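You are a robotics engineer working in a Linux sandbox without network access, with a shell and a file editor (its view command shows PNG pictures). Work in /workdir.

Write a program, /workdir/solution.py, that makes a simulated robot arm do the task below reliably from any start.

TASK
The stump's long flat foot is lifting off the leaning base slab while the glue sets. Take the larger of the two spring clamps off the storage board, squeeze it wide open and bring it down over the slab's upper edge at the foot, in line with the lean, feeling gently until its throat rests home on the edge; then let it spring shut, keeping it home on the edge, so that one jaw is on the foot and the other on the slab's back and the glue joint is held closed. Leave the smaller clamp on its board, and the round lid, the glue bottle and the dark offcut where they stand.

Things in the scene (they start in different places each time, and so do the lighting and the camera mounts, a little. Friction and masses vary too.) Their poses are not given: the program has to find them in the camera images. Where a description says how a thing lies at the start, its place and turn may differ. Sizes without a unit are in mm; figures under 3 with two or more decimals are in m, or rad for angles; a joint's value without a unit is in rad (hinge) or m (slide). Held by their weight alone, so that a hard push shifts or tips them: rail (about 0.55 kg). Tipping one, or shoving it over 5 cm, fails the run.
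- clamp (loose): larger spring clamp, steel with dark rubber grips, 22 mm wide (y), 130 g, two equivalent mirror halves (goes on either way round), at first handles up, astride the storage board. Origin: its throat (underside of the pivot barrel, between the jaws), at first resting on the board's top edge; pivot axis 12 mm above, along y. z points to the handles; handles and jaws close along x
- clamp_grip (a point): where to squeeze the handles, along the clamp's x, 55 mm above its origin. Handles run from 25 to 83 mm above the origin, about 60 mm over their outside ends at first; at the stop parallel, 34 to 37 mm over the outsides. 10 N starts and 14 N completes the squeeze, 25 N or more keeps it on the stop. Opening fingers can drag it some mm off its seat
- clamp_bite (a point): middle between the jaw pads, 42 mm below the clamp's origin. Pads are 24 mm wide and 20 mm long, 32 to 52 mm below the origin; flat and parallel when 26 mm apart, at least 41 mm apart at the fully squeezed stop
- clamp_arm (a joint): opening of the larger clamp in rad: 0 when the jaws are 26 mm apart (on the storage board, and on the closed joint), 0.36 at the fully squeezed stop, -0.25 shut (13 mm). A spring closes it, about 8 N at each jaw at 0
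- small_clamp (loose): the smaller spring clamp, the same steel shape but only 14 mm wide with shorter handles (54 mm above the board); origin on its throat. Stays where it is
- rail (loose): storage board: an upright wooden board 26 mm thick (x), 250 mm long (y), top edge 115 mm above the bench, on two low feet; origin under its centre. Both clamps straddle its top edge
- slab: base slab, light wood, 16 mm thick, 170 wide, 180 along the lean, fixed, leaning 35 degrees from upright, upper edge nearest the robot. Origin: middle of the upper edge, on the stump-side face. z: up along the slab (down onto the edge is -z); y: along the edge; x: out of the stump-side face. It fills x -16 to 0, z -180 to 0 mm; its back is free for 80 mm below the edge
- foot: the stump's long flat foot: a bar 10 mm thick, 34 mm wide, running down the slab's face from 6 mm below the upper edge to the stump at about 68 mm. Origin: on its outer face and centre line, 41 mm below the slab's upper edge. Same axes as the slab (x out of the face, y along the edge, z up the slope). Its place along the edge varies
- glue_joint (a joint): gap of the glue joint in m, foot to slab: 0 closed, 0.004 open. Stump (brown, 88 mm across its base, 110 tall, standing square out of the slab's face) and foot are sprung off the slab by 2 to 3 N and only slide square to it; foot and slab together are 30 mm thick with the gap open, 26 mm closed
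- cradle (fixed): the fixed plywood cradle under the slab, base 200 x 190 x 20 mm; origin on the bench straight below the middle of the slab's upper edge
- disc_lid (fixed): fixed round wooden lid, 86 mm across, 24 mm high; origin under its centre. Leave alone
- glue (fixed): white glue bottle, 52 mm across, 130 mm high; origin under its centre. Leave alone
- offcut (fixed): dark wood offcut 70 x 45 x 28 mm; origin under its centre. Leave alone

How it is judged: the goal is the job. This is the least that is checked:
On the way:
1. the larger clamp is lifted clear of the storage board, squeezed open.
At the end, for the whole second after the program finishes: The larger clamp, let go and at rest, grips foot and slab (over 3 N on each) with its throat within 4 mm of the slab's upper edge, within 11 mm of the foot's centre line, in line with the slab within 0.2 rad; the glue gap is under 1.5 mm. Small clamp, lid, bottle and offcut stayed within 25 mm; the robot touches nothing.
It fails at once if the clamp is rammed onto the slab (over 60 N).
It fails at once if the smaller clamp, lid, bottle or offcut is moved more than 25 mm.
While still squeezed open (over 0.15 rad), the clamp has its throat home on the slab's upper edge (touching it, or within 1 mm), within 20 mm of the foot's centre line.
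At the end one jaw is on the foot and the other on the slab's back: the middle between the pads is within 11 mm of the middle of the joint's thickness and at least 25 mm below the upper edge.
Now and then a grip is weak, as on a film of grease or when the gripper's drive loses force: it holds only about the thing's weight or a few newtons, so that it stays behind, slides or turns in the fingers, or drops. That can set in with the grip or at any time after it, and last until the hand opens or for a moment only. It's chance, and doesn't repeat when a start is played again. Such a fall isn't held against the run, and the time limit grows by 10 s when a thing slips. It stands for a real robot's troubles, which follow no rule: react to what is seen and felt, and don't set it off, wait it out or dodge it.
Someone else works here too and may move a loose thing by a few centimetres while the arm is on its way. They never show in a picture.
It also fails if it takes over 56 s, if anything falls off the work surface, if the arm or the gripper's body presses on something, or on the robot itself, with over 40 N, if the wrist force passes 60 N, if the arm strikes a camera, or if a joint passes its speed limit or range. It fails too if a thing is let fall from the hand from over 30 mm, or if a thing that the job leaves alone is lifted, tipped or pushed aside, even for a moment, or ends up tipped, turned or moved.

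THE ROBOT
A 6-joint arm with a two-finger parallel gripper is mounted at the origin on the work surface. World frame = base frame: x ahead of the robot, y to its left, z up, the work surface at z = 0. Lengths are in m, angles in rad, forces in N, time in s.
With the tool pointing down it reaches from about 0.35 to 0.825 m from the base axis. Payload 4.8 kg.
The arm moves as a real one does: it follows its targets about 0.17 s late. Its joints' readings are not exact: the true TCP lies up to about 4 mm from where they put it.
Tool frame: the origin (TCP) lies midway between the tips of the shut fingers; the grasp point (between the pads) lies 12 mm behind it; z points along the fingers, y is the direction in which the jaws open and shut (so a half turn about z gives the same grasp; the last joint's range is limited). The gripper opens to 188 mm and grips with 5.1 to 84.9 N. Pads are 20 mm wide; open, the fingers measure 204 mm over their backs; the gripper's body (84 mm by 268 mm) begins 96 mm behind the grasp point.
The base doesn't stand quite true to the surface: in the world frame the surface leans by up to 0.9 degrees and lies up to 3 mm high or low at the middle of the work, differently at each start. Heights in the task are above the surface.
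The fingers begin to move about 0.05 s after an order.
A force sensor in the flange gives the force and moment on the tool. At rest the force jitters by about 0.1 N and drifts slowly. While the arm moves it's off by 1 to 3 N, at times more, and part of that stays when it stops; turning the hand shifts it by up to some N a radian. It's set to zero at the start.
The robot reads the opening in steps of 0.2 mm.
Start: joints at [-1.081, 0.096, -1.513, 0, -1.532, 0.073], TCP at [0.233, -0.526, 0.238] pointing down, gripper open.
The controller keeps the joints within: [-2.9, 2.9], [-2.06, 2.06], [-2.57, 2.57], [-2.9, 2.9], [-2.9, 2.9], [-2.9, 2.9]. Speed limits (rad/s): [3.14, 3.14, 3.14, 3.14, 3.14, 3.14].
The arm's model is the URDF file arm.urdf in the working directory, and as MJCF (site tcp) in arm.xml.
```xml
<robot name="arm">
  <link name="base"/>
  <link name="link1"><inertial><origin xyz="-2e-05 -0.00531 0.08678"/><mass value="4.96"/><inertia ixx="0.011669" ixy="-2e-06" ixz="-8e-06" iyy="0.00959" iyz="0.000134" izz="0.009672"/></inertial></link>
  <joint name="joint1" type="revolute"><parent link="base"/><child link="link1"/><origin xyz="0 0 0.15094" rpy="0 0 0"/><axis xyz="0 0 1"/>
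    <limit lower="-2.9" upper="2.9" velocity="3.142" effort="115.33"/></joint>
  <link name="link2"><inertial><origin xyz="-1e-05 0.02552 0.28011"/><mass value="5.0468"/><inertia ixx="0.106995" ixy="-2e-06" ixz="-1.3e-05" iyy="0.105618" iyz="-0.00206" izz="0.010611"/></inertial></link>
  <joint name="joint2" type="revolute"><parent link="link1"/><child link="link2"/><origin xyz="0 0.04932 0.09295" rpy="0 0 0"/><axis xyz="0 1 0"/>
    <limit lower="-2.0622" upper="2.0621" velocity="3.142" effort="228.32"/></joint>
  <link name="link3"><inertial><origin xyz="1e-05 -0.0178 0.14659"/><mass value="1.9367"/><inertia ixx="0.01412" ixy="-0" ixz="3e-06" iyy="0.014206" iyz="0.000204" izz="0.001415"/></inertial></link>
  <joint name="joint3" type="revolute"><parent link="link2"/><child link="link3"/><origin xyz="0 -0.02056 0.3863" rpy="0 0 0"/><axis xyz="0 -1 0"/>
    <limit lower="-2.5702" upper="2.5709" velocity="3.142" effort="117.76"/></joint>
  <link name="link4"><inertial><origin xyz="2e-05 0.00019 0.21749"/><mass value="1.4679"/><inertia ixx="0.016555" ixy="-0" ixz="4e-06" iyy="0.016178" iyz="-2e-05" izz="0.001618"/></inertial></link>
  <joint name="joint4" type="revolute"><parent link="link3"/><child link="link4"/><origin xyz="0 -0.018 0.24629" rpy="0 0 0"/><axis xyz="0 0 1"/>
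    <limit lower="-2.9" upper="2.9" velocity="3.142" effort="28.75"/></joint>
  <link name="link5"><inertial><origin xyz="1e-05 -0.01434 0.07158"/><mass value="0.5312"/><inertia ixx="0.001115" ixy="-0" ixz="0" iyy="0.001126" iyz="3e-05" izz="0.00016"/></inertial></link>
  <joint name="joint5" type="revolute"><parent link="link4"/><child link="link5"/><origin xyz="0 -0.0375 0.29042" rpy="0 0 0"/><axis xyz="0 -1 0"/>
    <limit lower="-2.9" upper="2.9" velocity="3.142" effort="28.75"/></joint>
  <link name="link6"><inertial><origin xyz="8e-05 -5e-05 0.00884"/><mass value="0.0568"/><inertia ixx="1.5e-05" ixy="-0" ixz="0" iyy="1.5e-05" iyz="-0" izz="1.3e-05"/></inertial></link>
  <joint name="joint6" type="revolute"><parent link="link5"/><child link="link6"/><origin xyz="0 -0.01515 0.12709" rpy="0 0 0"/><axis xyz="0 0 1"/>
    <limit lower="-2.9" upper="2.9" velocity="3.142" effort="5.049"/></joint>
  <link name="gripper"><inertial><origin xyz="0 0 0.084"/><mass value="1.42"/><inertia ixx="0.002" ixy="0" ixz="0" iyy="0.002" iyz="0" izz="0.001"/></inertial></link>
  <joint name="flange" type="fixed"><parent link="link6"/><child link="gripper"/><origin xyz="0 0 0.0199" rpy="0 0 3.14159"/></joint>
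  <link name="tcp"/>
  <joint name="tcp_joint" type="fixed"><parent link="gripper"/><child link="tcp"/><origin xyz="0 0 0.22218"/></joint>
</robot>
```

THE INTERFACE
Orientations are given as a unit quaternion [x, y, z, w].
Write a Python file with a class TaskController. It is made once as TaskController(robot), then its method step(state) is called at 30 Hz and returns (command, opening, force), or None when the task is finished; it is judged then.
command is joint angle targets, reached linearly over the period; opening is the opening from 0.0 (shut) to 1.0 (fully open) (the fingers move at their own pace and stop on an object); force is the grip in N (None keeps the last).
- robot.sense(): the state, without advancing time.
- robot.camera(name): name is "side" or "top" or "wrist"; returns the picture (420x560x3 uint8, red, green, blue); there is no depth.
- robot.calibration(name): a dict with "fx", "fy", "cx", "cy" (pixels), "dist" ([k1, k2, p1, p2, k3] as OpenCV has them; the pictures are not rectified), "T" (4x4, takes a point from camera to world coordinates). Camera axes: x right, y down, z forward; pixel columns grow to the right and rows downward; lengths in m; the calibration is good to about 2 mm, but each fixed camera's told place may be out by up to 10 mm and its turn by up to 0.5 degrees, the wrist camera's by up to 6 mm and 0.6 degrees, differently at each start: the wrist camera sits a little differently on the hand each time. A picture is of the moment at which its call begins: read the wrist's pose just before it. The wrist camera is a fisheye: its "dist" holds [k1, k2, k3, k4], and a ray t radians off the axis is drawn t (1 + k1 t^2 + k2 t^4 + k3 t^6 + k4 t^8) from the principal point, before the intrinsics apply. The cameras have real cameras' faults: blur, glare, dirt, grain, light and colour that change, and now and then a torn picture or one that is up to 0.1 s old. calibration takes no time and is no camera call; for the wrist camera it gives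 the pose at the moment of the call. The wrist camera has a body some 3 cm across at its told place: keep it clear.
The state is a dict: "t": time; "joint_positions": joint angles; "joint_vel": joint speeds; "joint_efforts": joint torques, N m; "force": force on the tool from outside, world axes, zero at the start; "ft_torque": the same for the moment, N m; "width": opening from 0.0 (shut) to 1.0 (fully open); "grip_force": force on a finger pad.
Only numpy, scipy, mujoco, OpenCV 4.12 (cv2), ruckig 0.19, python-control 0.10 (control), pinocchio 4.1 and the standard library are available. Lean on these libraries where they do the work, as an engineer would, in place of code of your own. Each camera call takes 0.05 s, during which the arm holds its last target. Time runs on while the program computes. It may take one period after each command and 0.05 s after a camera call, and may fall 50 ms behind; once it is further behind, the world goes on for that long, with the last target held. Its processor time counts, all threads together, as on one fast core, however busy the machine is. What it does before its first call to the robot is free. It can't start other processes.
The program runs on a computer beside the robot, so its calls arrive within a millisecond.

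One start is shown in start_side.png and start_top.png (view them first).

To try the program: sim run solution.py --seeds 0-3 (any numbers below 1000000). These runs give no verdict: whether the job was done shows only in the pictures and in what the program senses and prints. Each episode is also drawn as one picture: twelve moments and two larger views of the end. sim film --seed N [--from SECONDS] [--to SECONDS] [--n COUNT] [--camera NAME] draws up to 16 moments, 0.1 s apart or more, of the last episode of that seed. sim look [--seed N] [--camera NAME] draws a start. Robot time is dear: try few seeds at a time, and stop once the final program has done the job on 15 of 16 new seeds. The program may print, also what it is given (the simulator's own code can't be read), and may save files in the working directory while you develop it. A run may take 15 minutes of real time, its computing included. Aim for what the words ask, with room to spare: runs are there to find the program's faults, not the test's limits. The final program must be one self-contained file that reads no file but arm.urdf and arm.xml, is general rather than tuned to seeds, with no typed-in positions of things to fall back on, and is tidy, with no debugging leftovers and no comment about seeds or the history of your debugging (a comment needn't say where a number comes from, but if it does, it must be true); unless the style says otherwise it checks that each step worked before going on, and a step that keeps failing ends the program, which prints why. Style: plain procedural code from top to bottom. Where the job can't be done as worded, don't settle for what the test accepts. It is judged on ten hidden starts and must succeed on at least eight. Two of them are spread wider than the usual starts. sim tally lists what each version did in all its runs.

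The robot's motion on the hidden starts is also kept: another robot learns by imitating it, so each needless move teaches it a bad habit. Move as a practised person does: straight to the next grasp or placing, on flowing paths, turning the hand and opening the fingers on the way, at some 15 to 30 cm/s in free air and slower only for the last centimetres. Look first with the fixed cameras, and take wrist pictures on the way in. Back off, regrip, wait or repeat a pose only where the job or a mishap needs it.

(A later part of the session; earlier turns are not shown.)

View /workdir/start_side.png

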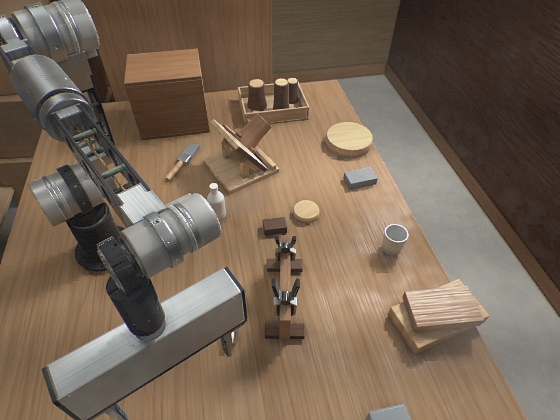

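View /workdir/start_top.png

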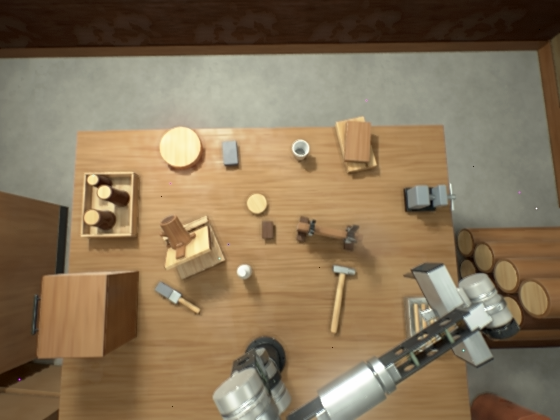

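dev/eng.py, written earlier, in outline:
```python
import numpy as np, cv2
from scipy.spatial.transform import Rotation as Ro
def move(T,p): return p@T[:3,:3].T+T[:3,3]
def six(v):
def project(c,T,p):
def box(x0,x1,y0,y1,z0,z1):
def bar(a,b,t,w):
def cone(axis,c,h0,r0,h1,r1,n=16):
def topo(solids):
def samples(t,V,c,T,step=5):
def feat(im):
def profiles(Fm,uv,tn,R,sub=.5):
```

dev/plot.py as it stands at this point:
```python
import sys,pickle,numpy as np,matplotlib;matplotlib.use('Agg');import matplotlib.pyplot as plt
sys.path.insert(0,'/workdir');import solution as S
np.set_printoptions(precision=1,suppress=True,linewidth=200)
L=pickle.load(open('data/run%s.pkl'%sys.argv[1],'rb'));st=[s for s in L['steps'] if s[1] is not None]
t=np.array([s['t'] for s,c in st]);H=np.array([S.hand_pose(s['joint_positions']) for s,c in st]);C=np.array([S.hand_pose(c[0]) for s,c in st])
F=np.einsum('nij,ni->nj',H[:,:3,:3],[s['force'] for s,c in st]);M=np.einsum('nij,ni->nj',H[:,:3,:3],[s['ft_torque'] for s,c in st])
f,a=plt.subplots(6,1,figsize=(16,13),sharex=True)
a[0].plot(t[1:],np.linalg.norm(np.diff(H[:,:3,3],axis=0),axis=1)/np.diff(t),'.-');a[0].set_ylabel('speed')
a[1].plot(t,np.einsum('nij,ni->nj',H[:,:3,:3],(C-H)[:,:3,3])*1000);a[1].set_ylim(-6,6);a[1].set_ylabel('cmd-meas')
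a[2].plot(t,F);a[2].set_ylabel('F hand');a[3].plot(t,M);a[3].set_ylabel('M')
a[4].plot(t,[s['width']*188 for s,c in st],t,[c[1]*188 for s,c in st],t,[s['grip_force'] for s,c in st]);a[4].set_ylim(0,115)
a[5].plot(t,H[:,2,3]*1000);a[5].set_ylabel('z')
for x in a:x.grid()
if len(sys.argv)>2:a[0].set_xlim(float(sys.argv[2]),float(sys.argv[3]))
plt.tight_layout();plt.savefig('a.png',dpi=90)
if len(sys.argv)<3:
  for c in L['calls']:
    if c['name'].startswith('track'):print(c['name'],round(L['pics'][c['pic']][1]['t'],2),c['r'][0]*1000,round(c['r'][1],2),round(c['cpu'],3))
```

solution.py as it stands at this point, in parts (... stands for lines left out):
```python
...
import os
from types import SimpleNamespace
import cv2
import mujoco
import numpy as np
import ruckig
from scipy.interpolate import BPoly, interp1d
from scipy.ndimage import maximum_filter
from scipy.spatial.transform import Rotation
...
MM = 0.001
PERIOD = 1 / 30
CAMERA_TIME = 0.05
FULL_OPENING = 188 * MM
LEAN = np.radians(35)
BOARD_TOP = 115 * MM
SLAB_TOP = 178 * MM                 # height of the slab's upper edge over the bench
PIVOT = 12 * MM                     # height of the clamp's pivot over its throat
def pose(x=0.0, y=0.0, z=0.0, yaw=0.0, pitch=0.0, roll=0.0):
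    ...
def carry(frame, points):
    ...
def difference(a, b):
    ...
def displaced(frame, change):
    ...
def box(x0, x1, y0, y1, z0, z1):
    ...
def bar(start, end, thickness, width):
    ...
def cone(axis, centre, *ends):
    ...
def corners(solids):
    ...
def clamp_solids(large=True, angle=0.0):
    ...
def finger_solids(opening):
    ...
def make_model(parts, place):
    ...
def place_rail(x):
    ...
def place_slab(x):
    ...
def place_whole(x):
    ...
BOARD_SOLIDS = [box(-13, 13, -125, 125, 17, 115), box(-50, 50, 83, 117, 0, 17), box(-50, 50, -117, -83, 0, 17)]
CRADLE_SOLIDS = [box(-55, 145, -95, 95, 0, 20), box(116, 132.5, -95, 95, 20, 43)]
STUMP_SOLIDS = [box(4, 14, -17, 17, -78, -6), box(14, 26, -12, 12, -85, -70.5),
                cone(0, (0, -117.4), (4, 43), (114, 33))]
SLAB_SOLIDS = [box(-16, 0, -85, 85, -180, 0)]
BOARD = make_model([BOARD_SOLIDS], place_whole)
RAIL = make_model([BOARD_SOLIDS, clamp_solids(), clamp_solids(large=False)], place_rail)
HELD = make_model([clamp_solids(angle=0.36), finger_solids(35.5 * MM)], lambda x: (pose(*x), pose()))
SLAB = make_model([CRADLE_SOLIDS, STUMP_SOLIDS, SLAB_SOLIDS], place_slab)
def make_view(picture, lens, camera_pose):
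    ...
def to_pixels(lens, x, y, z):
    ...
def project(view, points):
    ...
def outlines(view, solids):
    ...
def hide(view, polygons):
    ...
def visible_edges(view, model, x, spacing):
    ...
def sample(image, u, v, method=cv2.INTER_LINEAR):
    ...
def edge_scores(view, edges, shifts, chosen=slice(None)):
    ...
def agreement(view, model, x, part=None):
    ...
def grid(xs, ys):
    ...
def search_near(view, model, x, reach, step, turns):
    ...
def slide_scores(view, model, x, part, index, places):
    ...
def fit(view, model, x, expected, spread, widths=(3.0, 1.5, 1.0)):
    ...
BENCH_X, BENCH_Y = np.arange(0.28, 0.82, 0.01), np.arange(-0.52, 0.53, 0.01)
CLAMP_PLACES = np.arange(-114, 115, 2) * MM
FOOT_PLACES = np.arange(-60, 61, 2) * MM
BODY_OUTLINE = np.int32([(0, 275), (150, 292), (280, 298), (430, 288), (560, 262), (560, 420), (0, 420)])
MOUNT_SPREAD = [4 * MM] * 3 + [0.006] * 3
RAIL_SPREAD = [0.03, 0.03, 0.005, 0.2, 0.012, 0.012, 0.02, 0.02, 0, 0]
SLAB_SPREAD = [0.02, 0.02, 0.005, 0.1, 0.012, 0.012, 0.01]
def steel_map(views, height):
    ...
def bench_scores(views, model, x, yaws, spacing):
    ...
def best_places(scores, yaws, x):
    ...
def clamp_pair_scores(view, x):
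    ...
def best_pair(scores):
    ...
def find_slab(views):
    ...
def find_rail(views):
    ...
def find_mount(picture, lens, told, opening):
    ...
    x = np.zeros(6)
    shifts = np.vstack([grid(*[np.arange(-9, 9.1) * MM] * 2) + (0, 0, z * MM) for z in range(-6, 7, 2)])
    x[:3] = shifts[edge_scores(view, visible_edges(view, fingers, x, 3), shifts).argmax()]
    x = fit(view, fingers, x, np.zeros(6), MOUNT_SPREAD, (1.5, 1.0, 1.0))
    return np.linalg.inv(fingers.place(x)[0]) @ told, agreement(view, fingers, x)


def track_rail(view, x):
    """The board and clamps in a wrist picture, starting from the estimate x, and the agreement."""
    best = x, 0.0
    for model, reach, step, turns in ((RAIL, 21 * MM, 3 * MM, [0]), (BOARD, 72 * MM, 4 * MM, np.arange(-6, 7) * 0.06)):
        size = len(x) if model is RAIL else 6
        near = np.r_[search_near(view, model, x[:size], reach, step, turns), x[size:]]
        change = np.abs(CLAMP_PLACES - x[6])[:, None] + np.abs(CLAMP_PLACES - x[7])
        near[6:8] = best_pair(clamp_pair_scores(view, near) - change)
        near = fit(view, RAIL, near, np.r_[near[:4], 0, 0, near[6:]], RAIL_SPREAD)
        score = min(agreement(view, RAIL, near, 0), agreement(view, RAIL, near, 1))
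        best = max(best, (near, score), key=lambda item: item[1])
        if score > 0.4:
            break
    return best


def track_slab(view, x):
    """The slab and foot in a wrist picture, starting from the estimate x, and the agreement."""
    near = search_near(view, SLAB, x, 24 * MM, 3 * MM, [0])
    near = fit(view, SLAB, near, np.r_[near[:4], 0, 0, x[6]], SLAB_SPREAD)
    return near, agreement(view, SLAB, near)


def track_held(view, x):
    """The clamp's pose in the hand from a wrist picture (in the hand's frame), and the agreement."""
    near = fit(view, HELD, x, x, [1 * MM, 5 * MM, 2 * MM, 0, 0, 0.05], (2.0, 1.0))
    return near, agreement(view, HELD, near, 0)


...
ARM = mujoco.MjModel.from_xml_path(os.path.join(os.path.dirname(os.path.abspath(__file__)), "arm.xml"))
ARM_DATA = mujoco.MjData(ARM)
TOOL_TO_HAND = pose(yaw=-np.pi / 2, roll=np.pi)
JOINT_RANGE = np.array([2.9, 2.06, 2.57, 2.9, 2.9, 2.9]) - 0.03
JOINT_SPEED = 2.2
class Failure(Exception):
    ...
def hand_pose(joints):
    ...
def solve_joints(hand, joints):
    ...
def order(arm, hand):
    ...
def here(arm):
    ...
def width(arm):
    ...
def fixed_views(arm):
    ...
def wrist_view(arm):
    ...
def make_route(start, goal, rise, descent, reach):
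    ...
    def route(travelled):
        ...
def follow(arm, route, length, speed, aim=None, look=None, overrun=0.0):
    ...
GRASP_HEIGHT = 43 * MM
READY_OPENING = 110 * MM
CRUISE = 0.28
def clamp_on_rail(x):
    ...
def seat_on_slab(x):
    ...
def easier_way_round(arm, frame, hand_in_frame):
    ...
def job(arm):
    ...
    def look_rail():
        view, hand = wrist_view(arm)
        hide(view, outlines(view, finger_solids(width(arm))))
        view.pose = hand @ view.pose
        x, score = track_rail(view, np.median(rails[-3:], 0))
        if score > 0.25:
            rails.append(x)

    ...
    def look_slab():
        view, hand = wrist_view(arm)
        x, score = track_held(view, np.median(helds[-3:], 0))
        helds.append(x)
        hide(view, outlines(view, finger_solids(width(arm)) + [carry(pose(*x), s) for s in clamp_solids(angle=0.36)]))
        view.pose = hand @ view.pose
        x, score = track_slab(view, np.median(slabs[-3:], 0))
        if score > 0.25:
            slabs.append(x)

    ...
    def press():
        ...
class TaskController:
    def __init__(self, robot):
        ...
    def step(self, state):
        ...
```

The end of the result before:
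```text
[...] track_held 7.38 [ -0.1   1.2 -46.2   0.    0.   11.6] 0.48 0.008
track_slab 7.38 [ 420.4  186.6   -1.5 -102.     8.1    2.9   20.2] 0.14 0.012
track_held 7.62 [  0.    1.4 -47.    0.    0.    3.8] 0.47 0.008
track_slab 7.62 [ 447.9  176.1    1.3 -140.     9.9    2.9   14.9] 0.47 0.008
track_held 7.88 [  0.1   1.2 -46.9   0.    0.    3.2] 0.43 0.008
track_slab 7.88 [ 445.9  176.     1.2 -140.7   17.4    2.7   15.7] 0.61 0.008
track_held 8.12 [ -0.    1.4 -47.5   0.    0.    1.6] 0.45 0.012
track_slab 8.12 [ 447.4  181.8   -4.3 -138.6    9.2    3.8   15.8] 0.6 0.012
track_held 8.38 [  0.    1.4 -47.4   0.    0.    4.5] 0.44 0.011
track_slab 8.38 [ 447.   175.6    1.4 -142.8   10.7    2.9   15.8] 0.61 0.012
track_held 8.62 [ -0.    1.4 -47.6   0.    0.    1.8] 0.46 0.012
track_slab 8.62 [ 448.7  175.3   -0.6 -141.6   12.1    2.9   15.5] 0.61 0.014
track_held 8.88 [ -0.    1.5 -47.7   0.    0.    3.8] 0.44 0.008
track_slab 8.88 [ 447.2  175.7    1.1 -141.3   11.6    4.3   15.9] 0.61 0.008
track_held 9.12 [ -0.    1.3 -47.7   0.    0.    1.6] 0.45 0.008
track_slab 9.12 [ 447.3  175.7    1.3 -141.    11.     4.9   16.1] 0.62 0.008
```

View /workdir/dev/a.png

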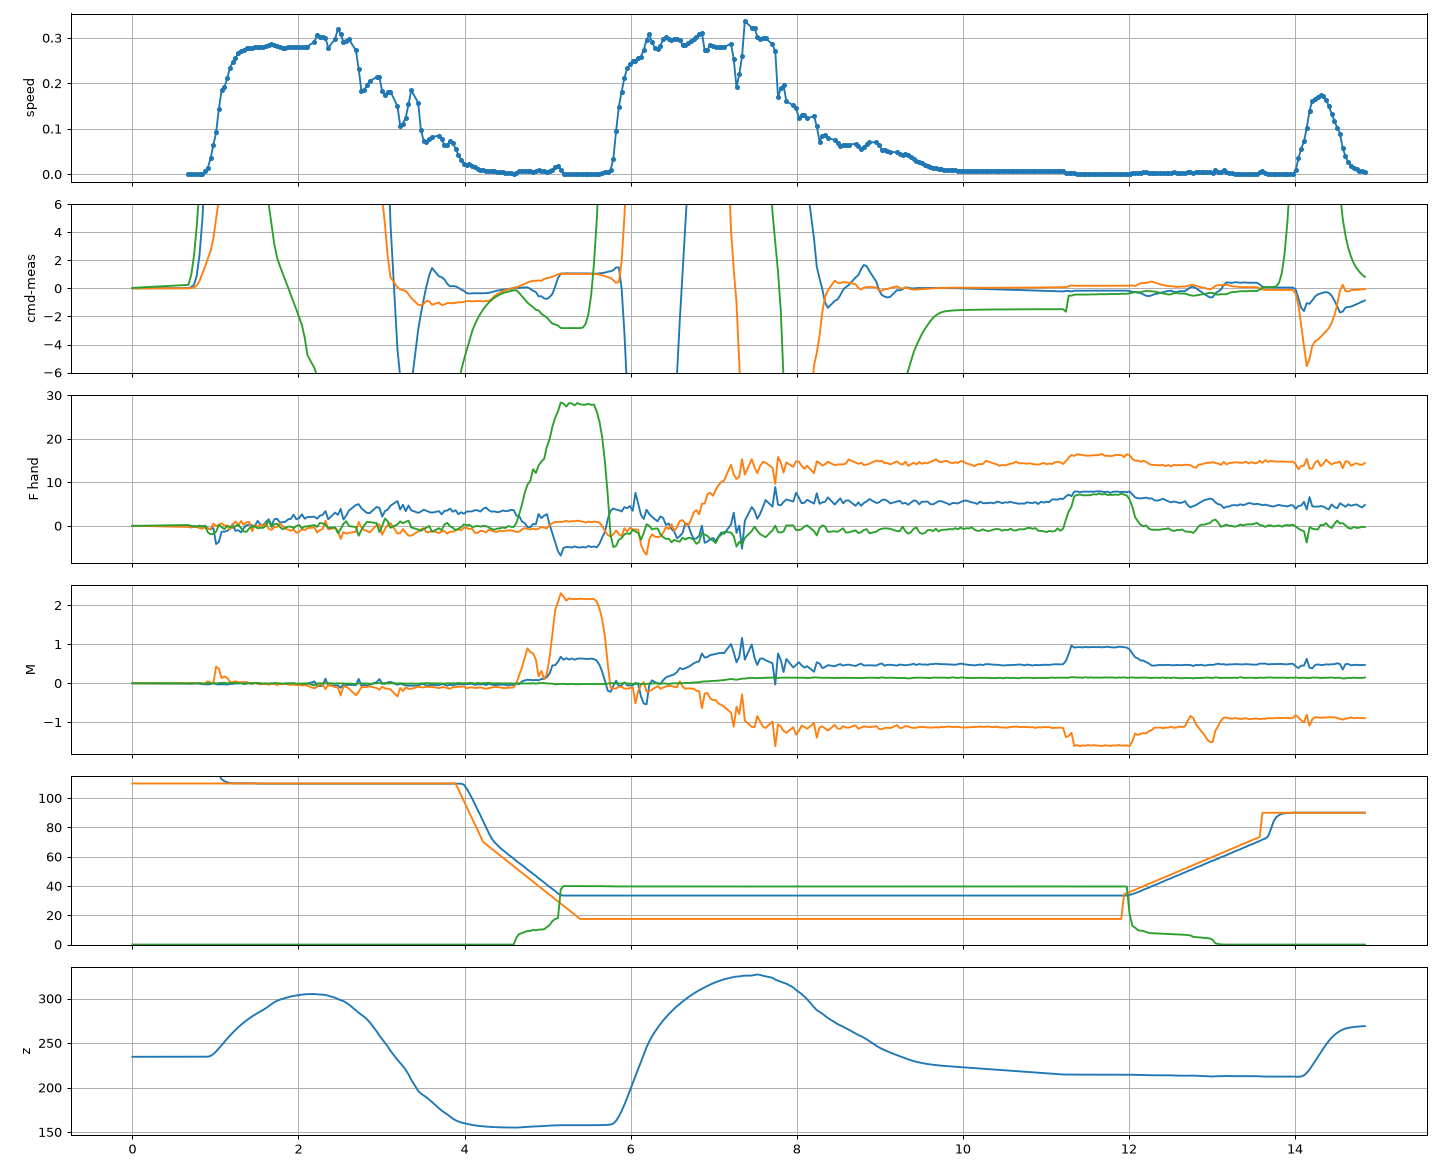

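```bash
cd /workdir/dev; cat > ov.py <<'E'
import sys,pickle,numpy as np,cv2
sys.path.insert(0,'/workdir');import solution as S
from eng import draw
from types import SimpleNamespace as NS
def overlay(L,i,bx,k,gain=1.):
    n,st,c,im=L['pics'][i];U=[np.zeros((0,2))];T=[np.zeros((0,2))]
    for cl in L['calls']:
        if cl['pic']==i and cl['name'].startswith('track'):
            m={'track_rail':S.RAIL,'track_slab':S.SLAB,'track_held':S.HELD}.get(cl['name'])
            if m is None:continue
            v=S.make_view(im,c,cl['pose']);e=S.visible_edges(v,m,cl['r'][0],6);U.append(e.pixel);T.append(e.along)
    o=draw(im,np.vstack(U),np.vstack(T),bx,k,gain);cv2.putText(o,'%.2f'%st['t'],(4,16),0,.6,(0,255,255),2);return o
if __name__=='__main__':
    L=pickle.load(open('data/run%s.pkl'%sys.argv[1],'rb'))
    idx=[int(a) for a in sys.argv[2:]]
    o=[overlay(L,i%len(L['pics']),(200,110,420,310),3) for i in idx]
    while len(o)%3:o.append(o[0]*0)
    cv2.imwrite('b.png',np.vstack([np.hstack(o[i:i+3]) for i in range(0,len(o),3)]))
E
python3 ov.py 0 9 10 11 14 -2 -1
```

View /workdir/dev/b.png

View /workdir/pics/film_18_0.png

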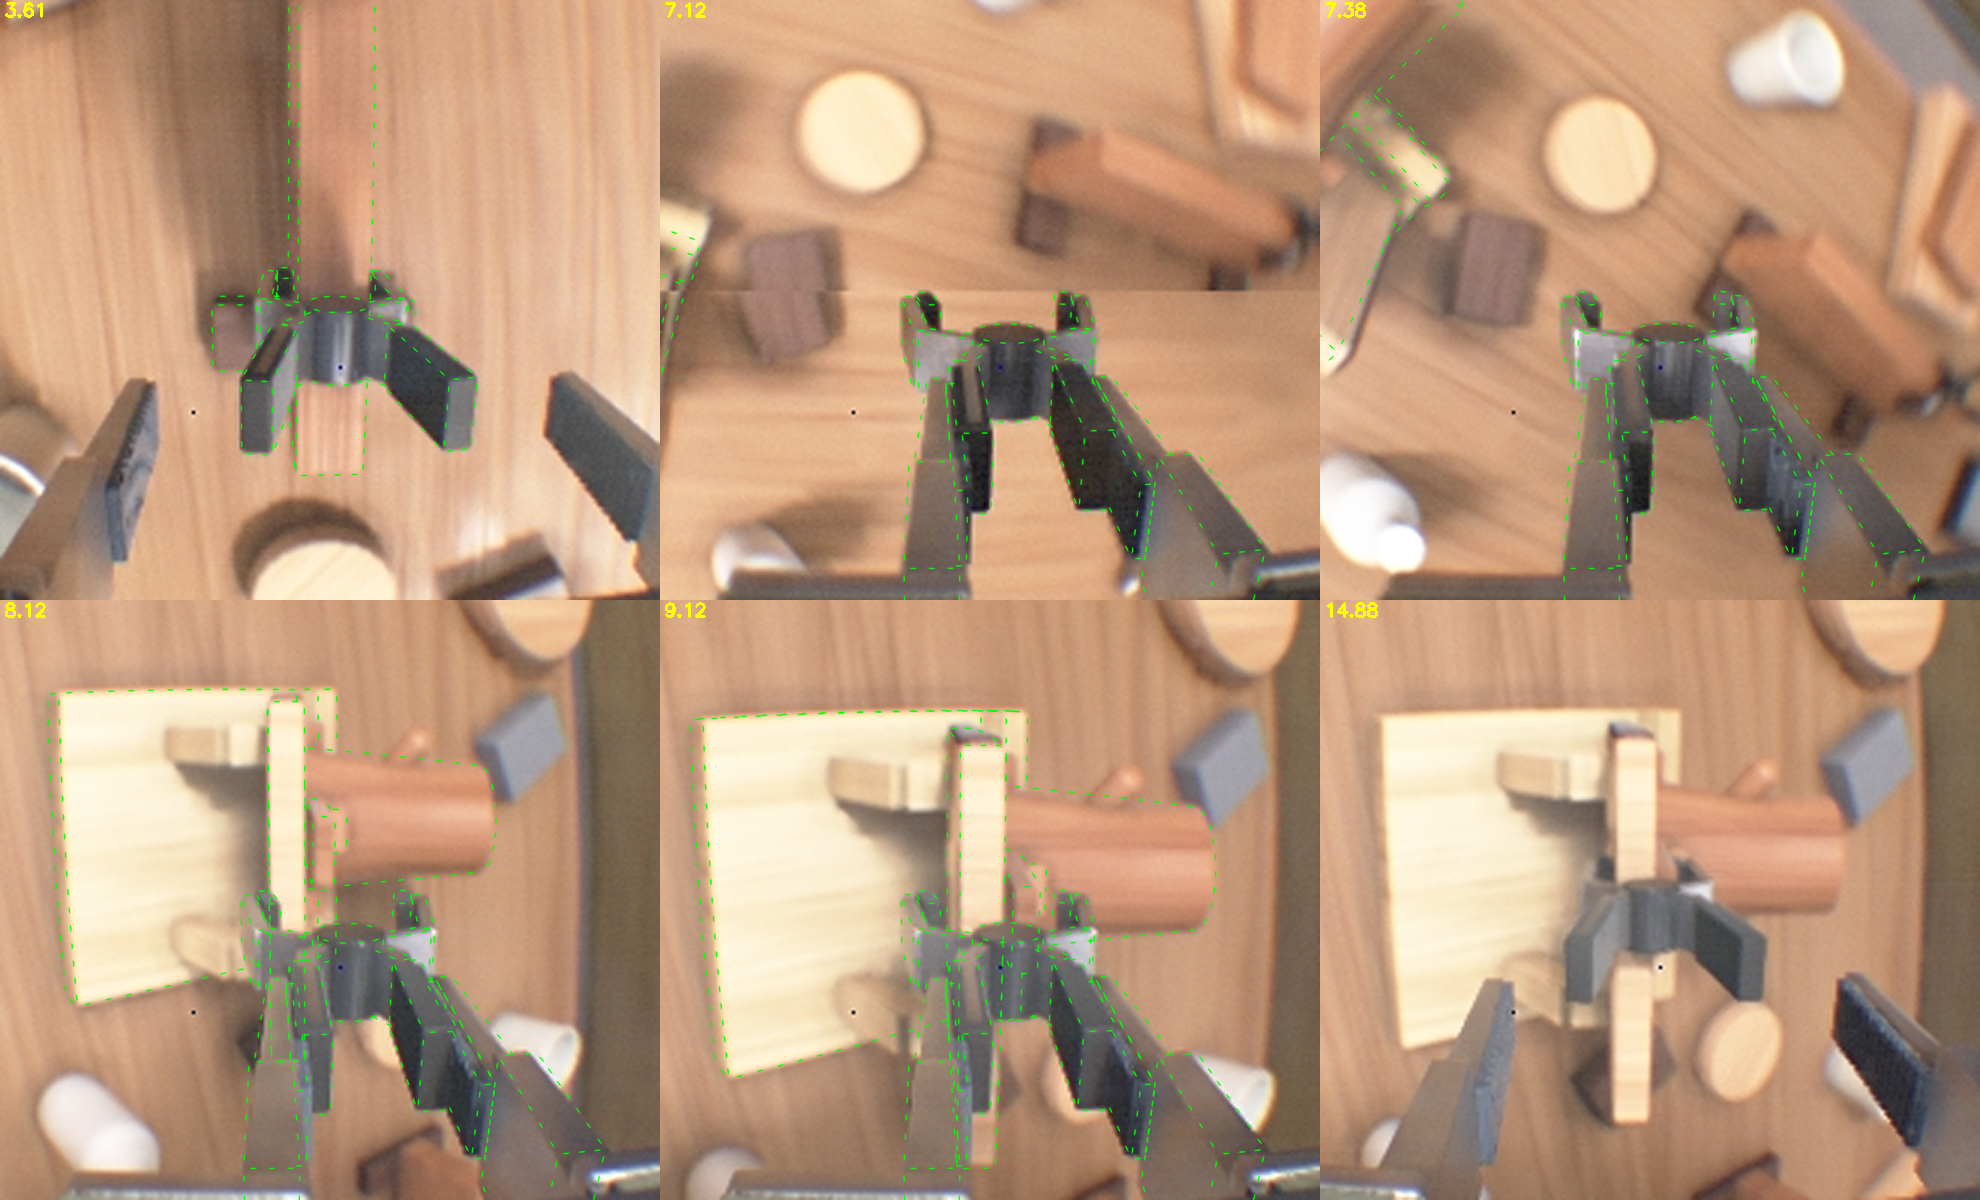

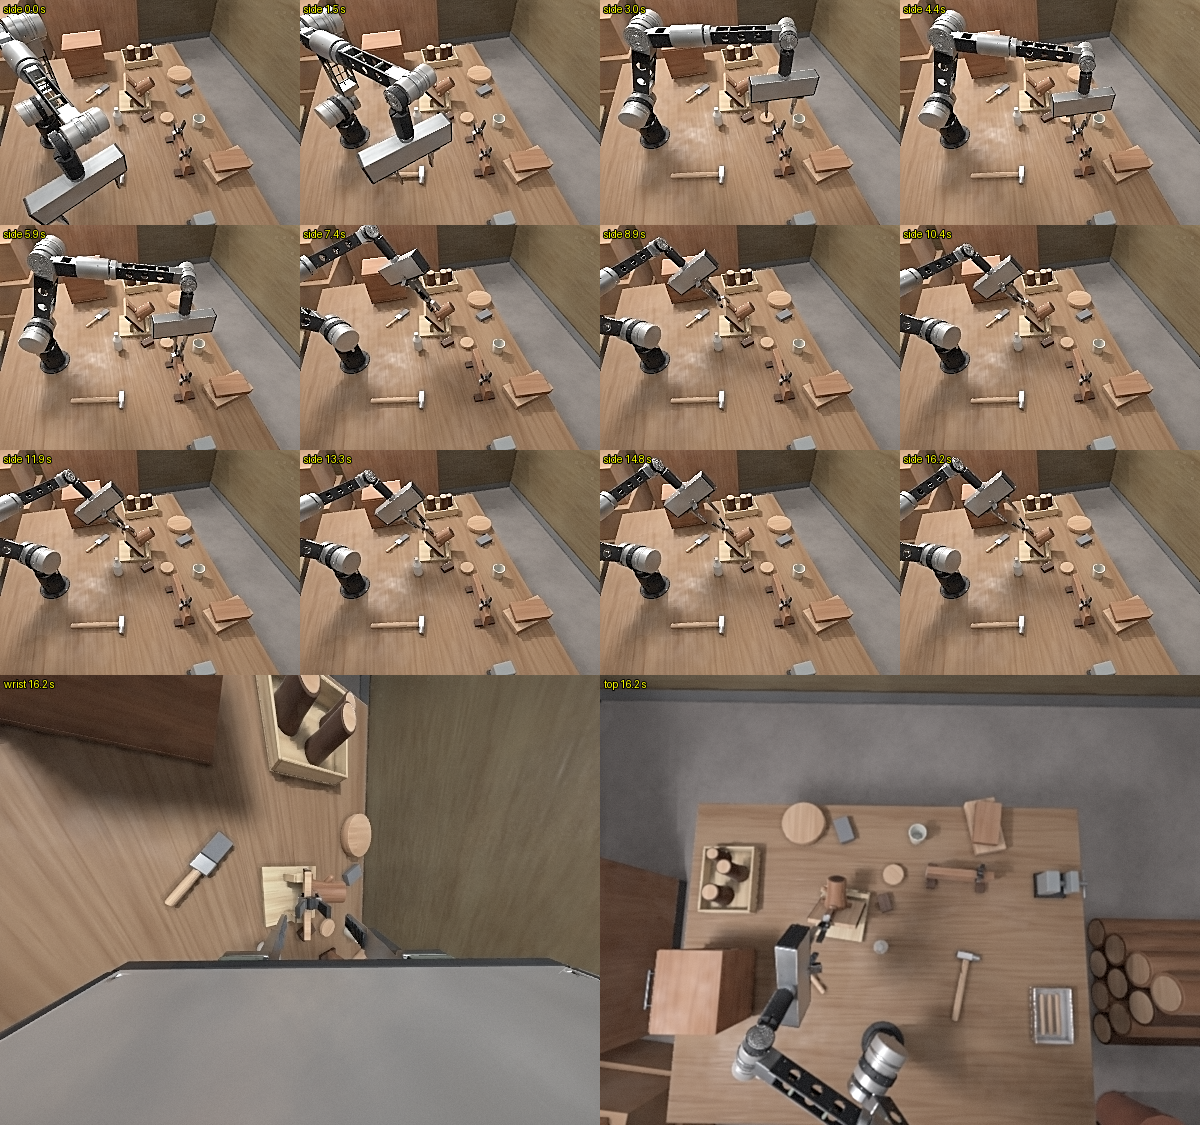

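```bash
cd /workdir/dev; export OMP_NUM_THREADS=1 OPENBLAS_NUM_THREADS=1; cat > reach.py <<'E'
import sys;sys.path.insert(0,'/workdir');from solution import *
np.set_printoptions(precision=2,suppress=True,linewidth=200)
q0=np.array([-1.081,0.096,-1.513,0,-1.532,0.073])
def trace(route,L,q):
    Q=[]
    for s in np.linspace(0,L,60): q=solve_joints(route(s),q);Q.append(q)
    Q=np.array(Q);return Q,np.abs(np.diff(Q,axis=0)).max(0)/(L/59)
for sx,sy,sa in [(.45,.178,-.15),(.38,.288,-.13),(.418,-.155,0),(.457,-.312,.375),(.36,.15,-.3),(.36,-.15,.5),(.36,-.12,-.3),(.38,.33,-.6),(.38,-.33,.6),(.68,.3,-.5),(.68,-.3,.5),(.7,.1,0)]:
  for f in (0,np.pi):
    H=hand_pose(q0);g=pose(.55,-.2*np.sign(sy),.158,f)
    Q,r=trace(*make_route(H,g,0,.06,(.06,.14)),q0)
    G=seat_on_slab(np.array([sx,sy,0,sa,0,0,0]))@pose(z=.045,yaw=f)
    Q2,r2=trace(*make_route(g,G,.06,.07,(.11,.12)),Q[-1])
    print(sx,sy,sa,int(f),'pick6 %.2f'%Q[-1,5],'end',Q2[-1],'max',np.abs(Q2).max(0)[2:],'rate',r2.max().round(1))
E
python3 reach.py
```

```text
0.45 0.178 -0.15 0 pick6 1.29 end [ 0.9  -0.66 -2.34 -0.57 -1.18  2.76] max [2.34 0.57 1.55 2.8 ] rate 5.5
0.45 0.178 -0.15 3 pick6 -1.85 end [ 0.9  -0.66 -2.34 -0.57 -1.18 -0.38] max [2.34 0.57 1.55 1.85] rate 5.5
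0.38 0.288 -0.13 0 pick6 1.29 end [ 1.24 -0.5  -2.25 -0.62 -1.31  3.08] max [2.25 0.62 1.57 3.11] rate 5.3
0.38 0.288 -0.13 3 pick6 -1.85 end [ 1.24 -0.5  -2.25 -0.62 -1.31 -0.06] max [2.25 0.62 1.57 1.85] rate 5.3
0.418 -0.155 0 0 pick6 1.99 end [-0.55 -0.9  -2.38  0.33 -1.15  0.97] max [2.38 0.37 1.55 1.99] rate 6.3
0.418 -0.155 0 3 pick6 -1.15 end [-0.55 -0.9  -2.38  0.33 -1.15 -2.18] max [2.38 0.37 1.55 2.23] rate 6.3
0.457 -0.312 0.375 0 pick6 1.99 end [-0.97 -0.17 -1.88  0.61 -1.32  0.1 ] max [1.93 0.61 1.56 1.99] rate 5.1
0.457 -0.312 0.375 3 pick6 -1.15 end [-0.97 -0.17 -1.88  0.61 -1.32 -3.04] max [1.93 0.61 1.56 3.05] rate 5.1
0.36 0.15 -0.3 0 pick6 1.29 end [ 1.16 -0.82 -2.43 -0.61 -1.47  3.07] max [2.43 0.62 1.73 3.14] rate 6.6
0.36 0.15 -0.3 3 pick6 -1.85 end [ 1.16 -0.82 -2.43 -0.61 -1.47 -0.07] max [2.43 0.62 1.73 1.85] rate 6.6
0.36 -0.15 0.5 0 pick6 1.99 end [-0.95 -0.65 -2.23  0.61 -1.49  0.1 ] max [2.23 0.62 1.72 1.99] rate 6.6
0.36 -0.15 0.5 3 pick6 -1.15 end [-0.95 -0.65 -2.23  0.61 -1.49 -3.04] max [2.23 0.62 1.72 3.1 ] rate 6.6
0.36 -0.12 -0.3 0 pick6 1.99 end [-0.06 -1.31 -2.57 -0.14 -1.29  1.81] max [2.57 0.4  1.59 2.28] rate 7.8
0.36 -0.12 -0.3 3 pick6 -1.15 end [-0.06 -1.31 -2.57 -0.14 -1.29 -1.33] max [2.57 0.4  1.59 1.33] rate 7.8
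0.38 0.33 -0.6 0 pick6 1.29 end [ 1.26 -0.07 -1.91 -0.58 -1.52  3.53] max [1.99 0.58 1.71 3.53] rate 5.5
0.38 0.33 -0.6 3 pick6 -1.85 end [ 1.26 -0.07 -1.91 -0.58 -1.52  0.39] max [1.99 0.58 1.71 1.85] rate 5.5
0.38 -0.33 0.6 0 pick6 1.99 end [-1.13 -0.07 -1.8   0.6  -1.53 -0.22] max [1.91 0.6  1.72 1.99] rate 5.6
0.38 -0.33 0.6 3 pick6 -1.15 end [-1.13 -0.07 -1.8   0.6  -1.53 -3.36] max [1.91 0.6  1.72 3.36] rate 5.6
0.68 0.3 -0.5 0 pick6 1.29 end [ 0.77  0.26 -1.56 -0.63 -1.2   3.04] max [1.73 0.63 1.56 3.04] rate 4.5
0.68 0.3 -0.5 3 pick6 -1.85 end [ 0.77  0.26 -1.56 -0.63 -1.2  -0.1 ] max [1.73 0.63 1.56 1.85] rate 4.5
0.68 -0.3 0.5 0 pick6 1.99 end [-0.67  0.26 -1.45  0.59 -1.23  0.26] max [1.67 0.59 1.56 1.99] rate 4.5
0.68 -0.3 0.5 3 pick6 -1.15 end [-0.67  0.26 -1.45  0.59 -1.23 -2.88] max [1.67 0.59 1.56 2.88] rate 4.5
0.7 0.1 0 0 pick6 1.29 end [ 0.3  -0.14 -1.94 -0.25 -0.77  2.  ] max [1.95 0.25 1.55 2.  ] rate 3.0
0.7 0.1 0 3 pick6 -1.85 end [ 0.3  -0.14 -1.94 -0.25 -0.77 -1.14] max [1.95 0.25 1.55 1.85] rate 3.0
```

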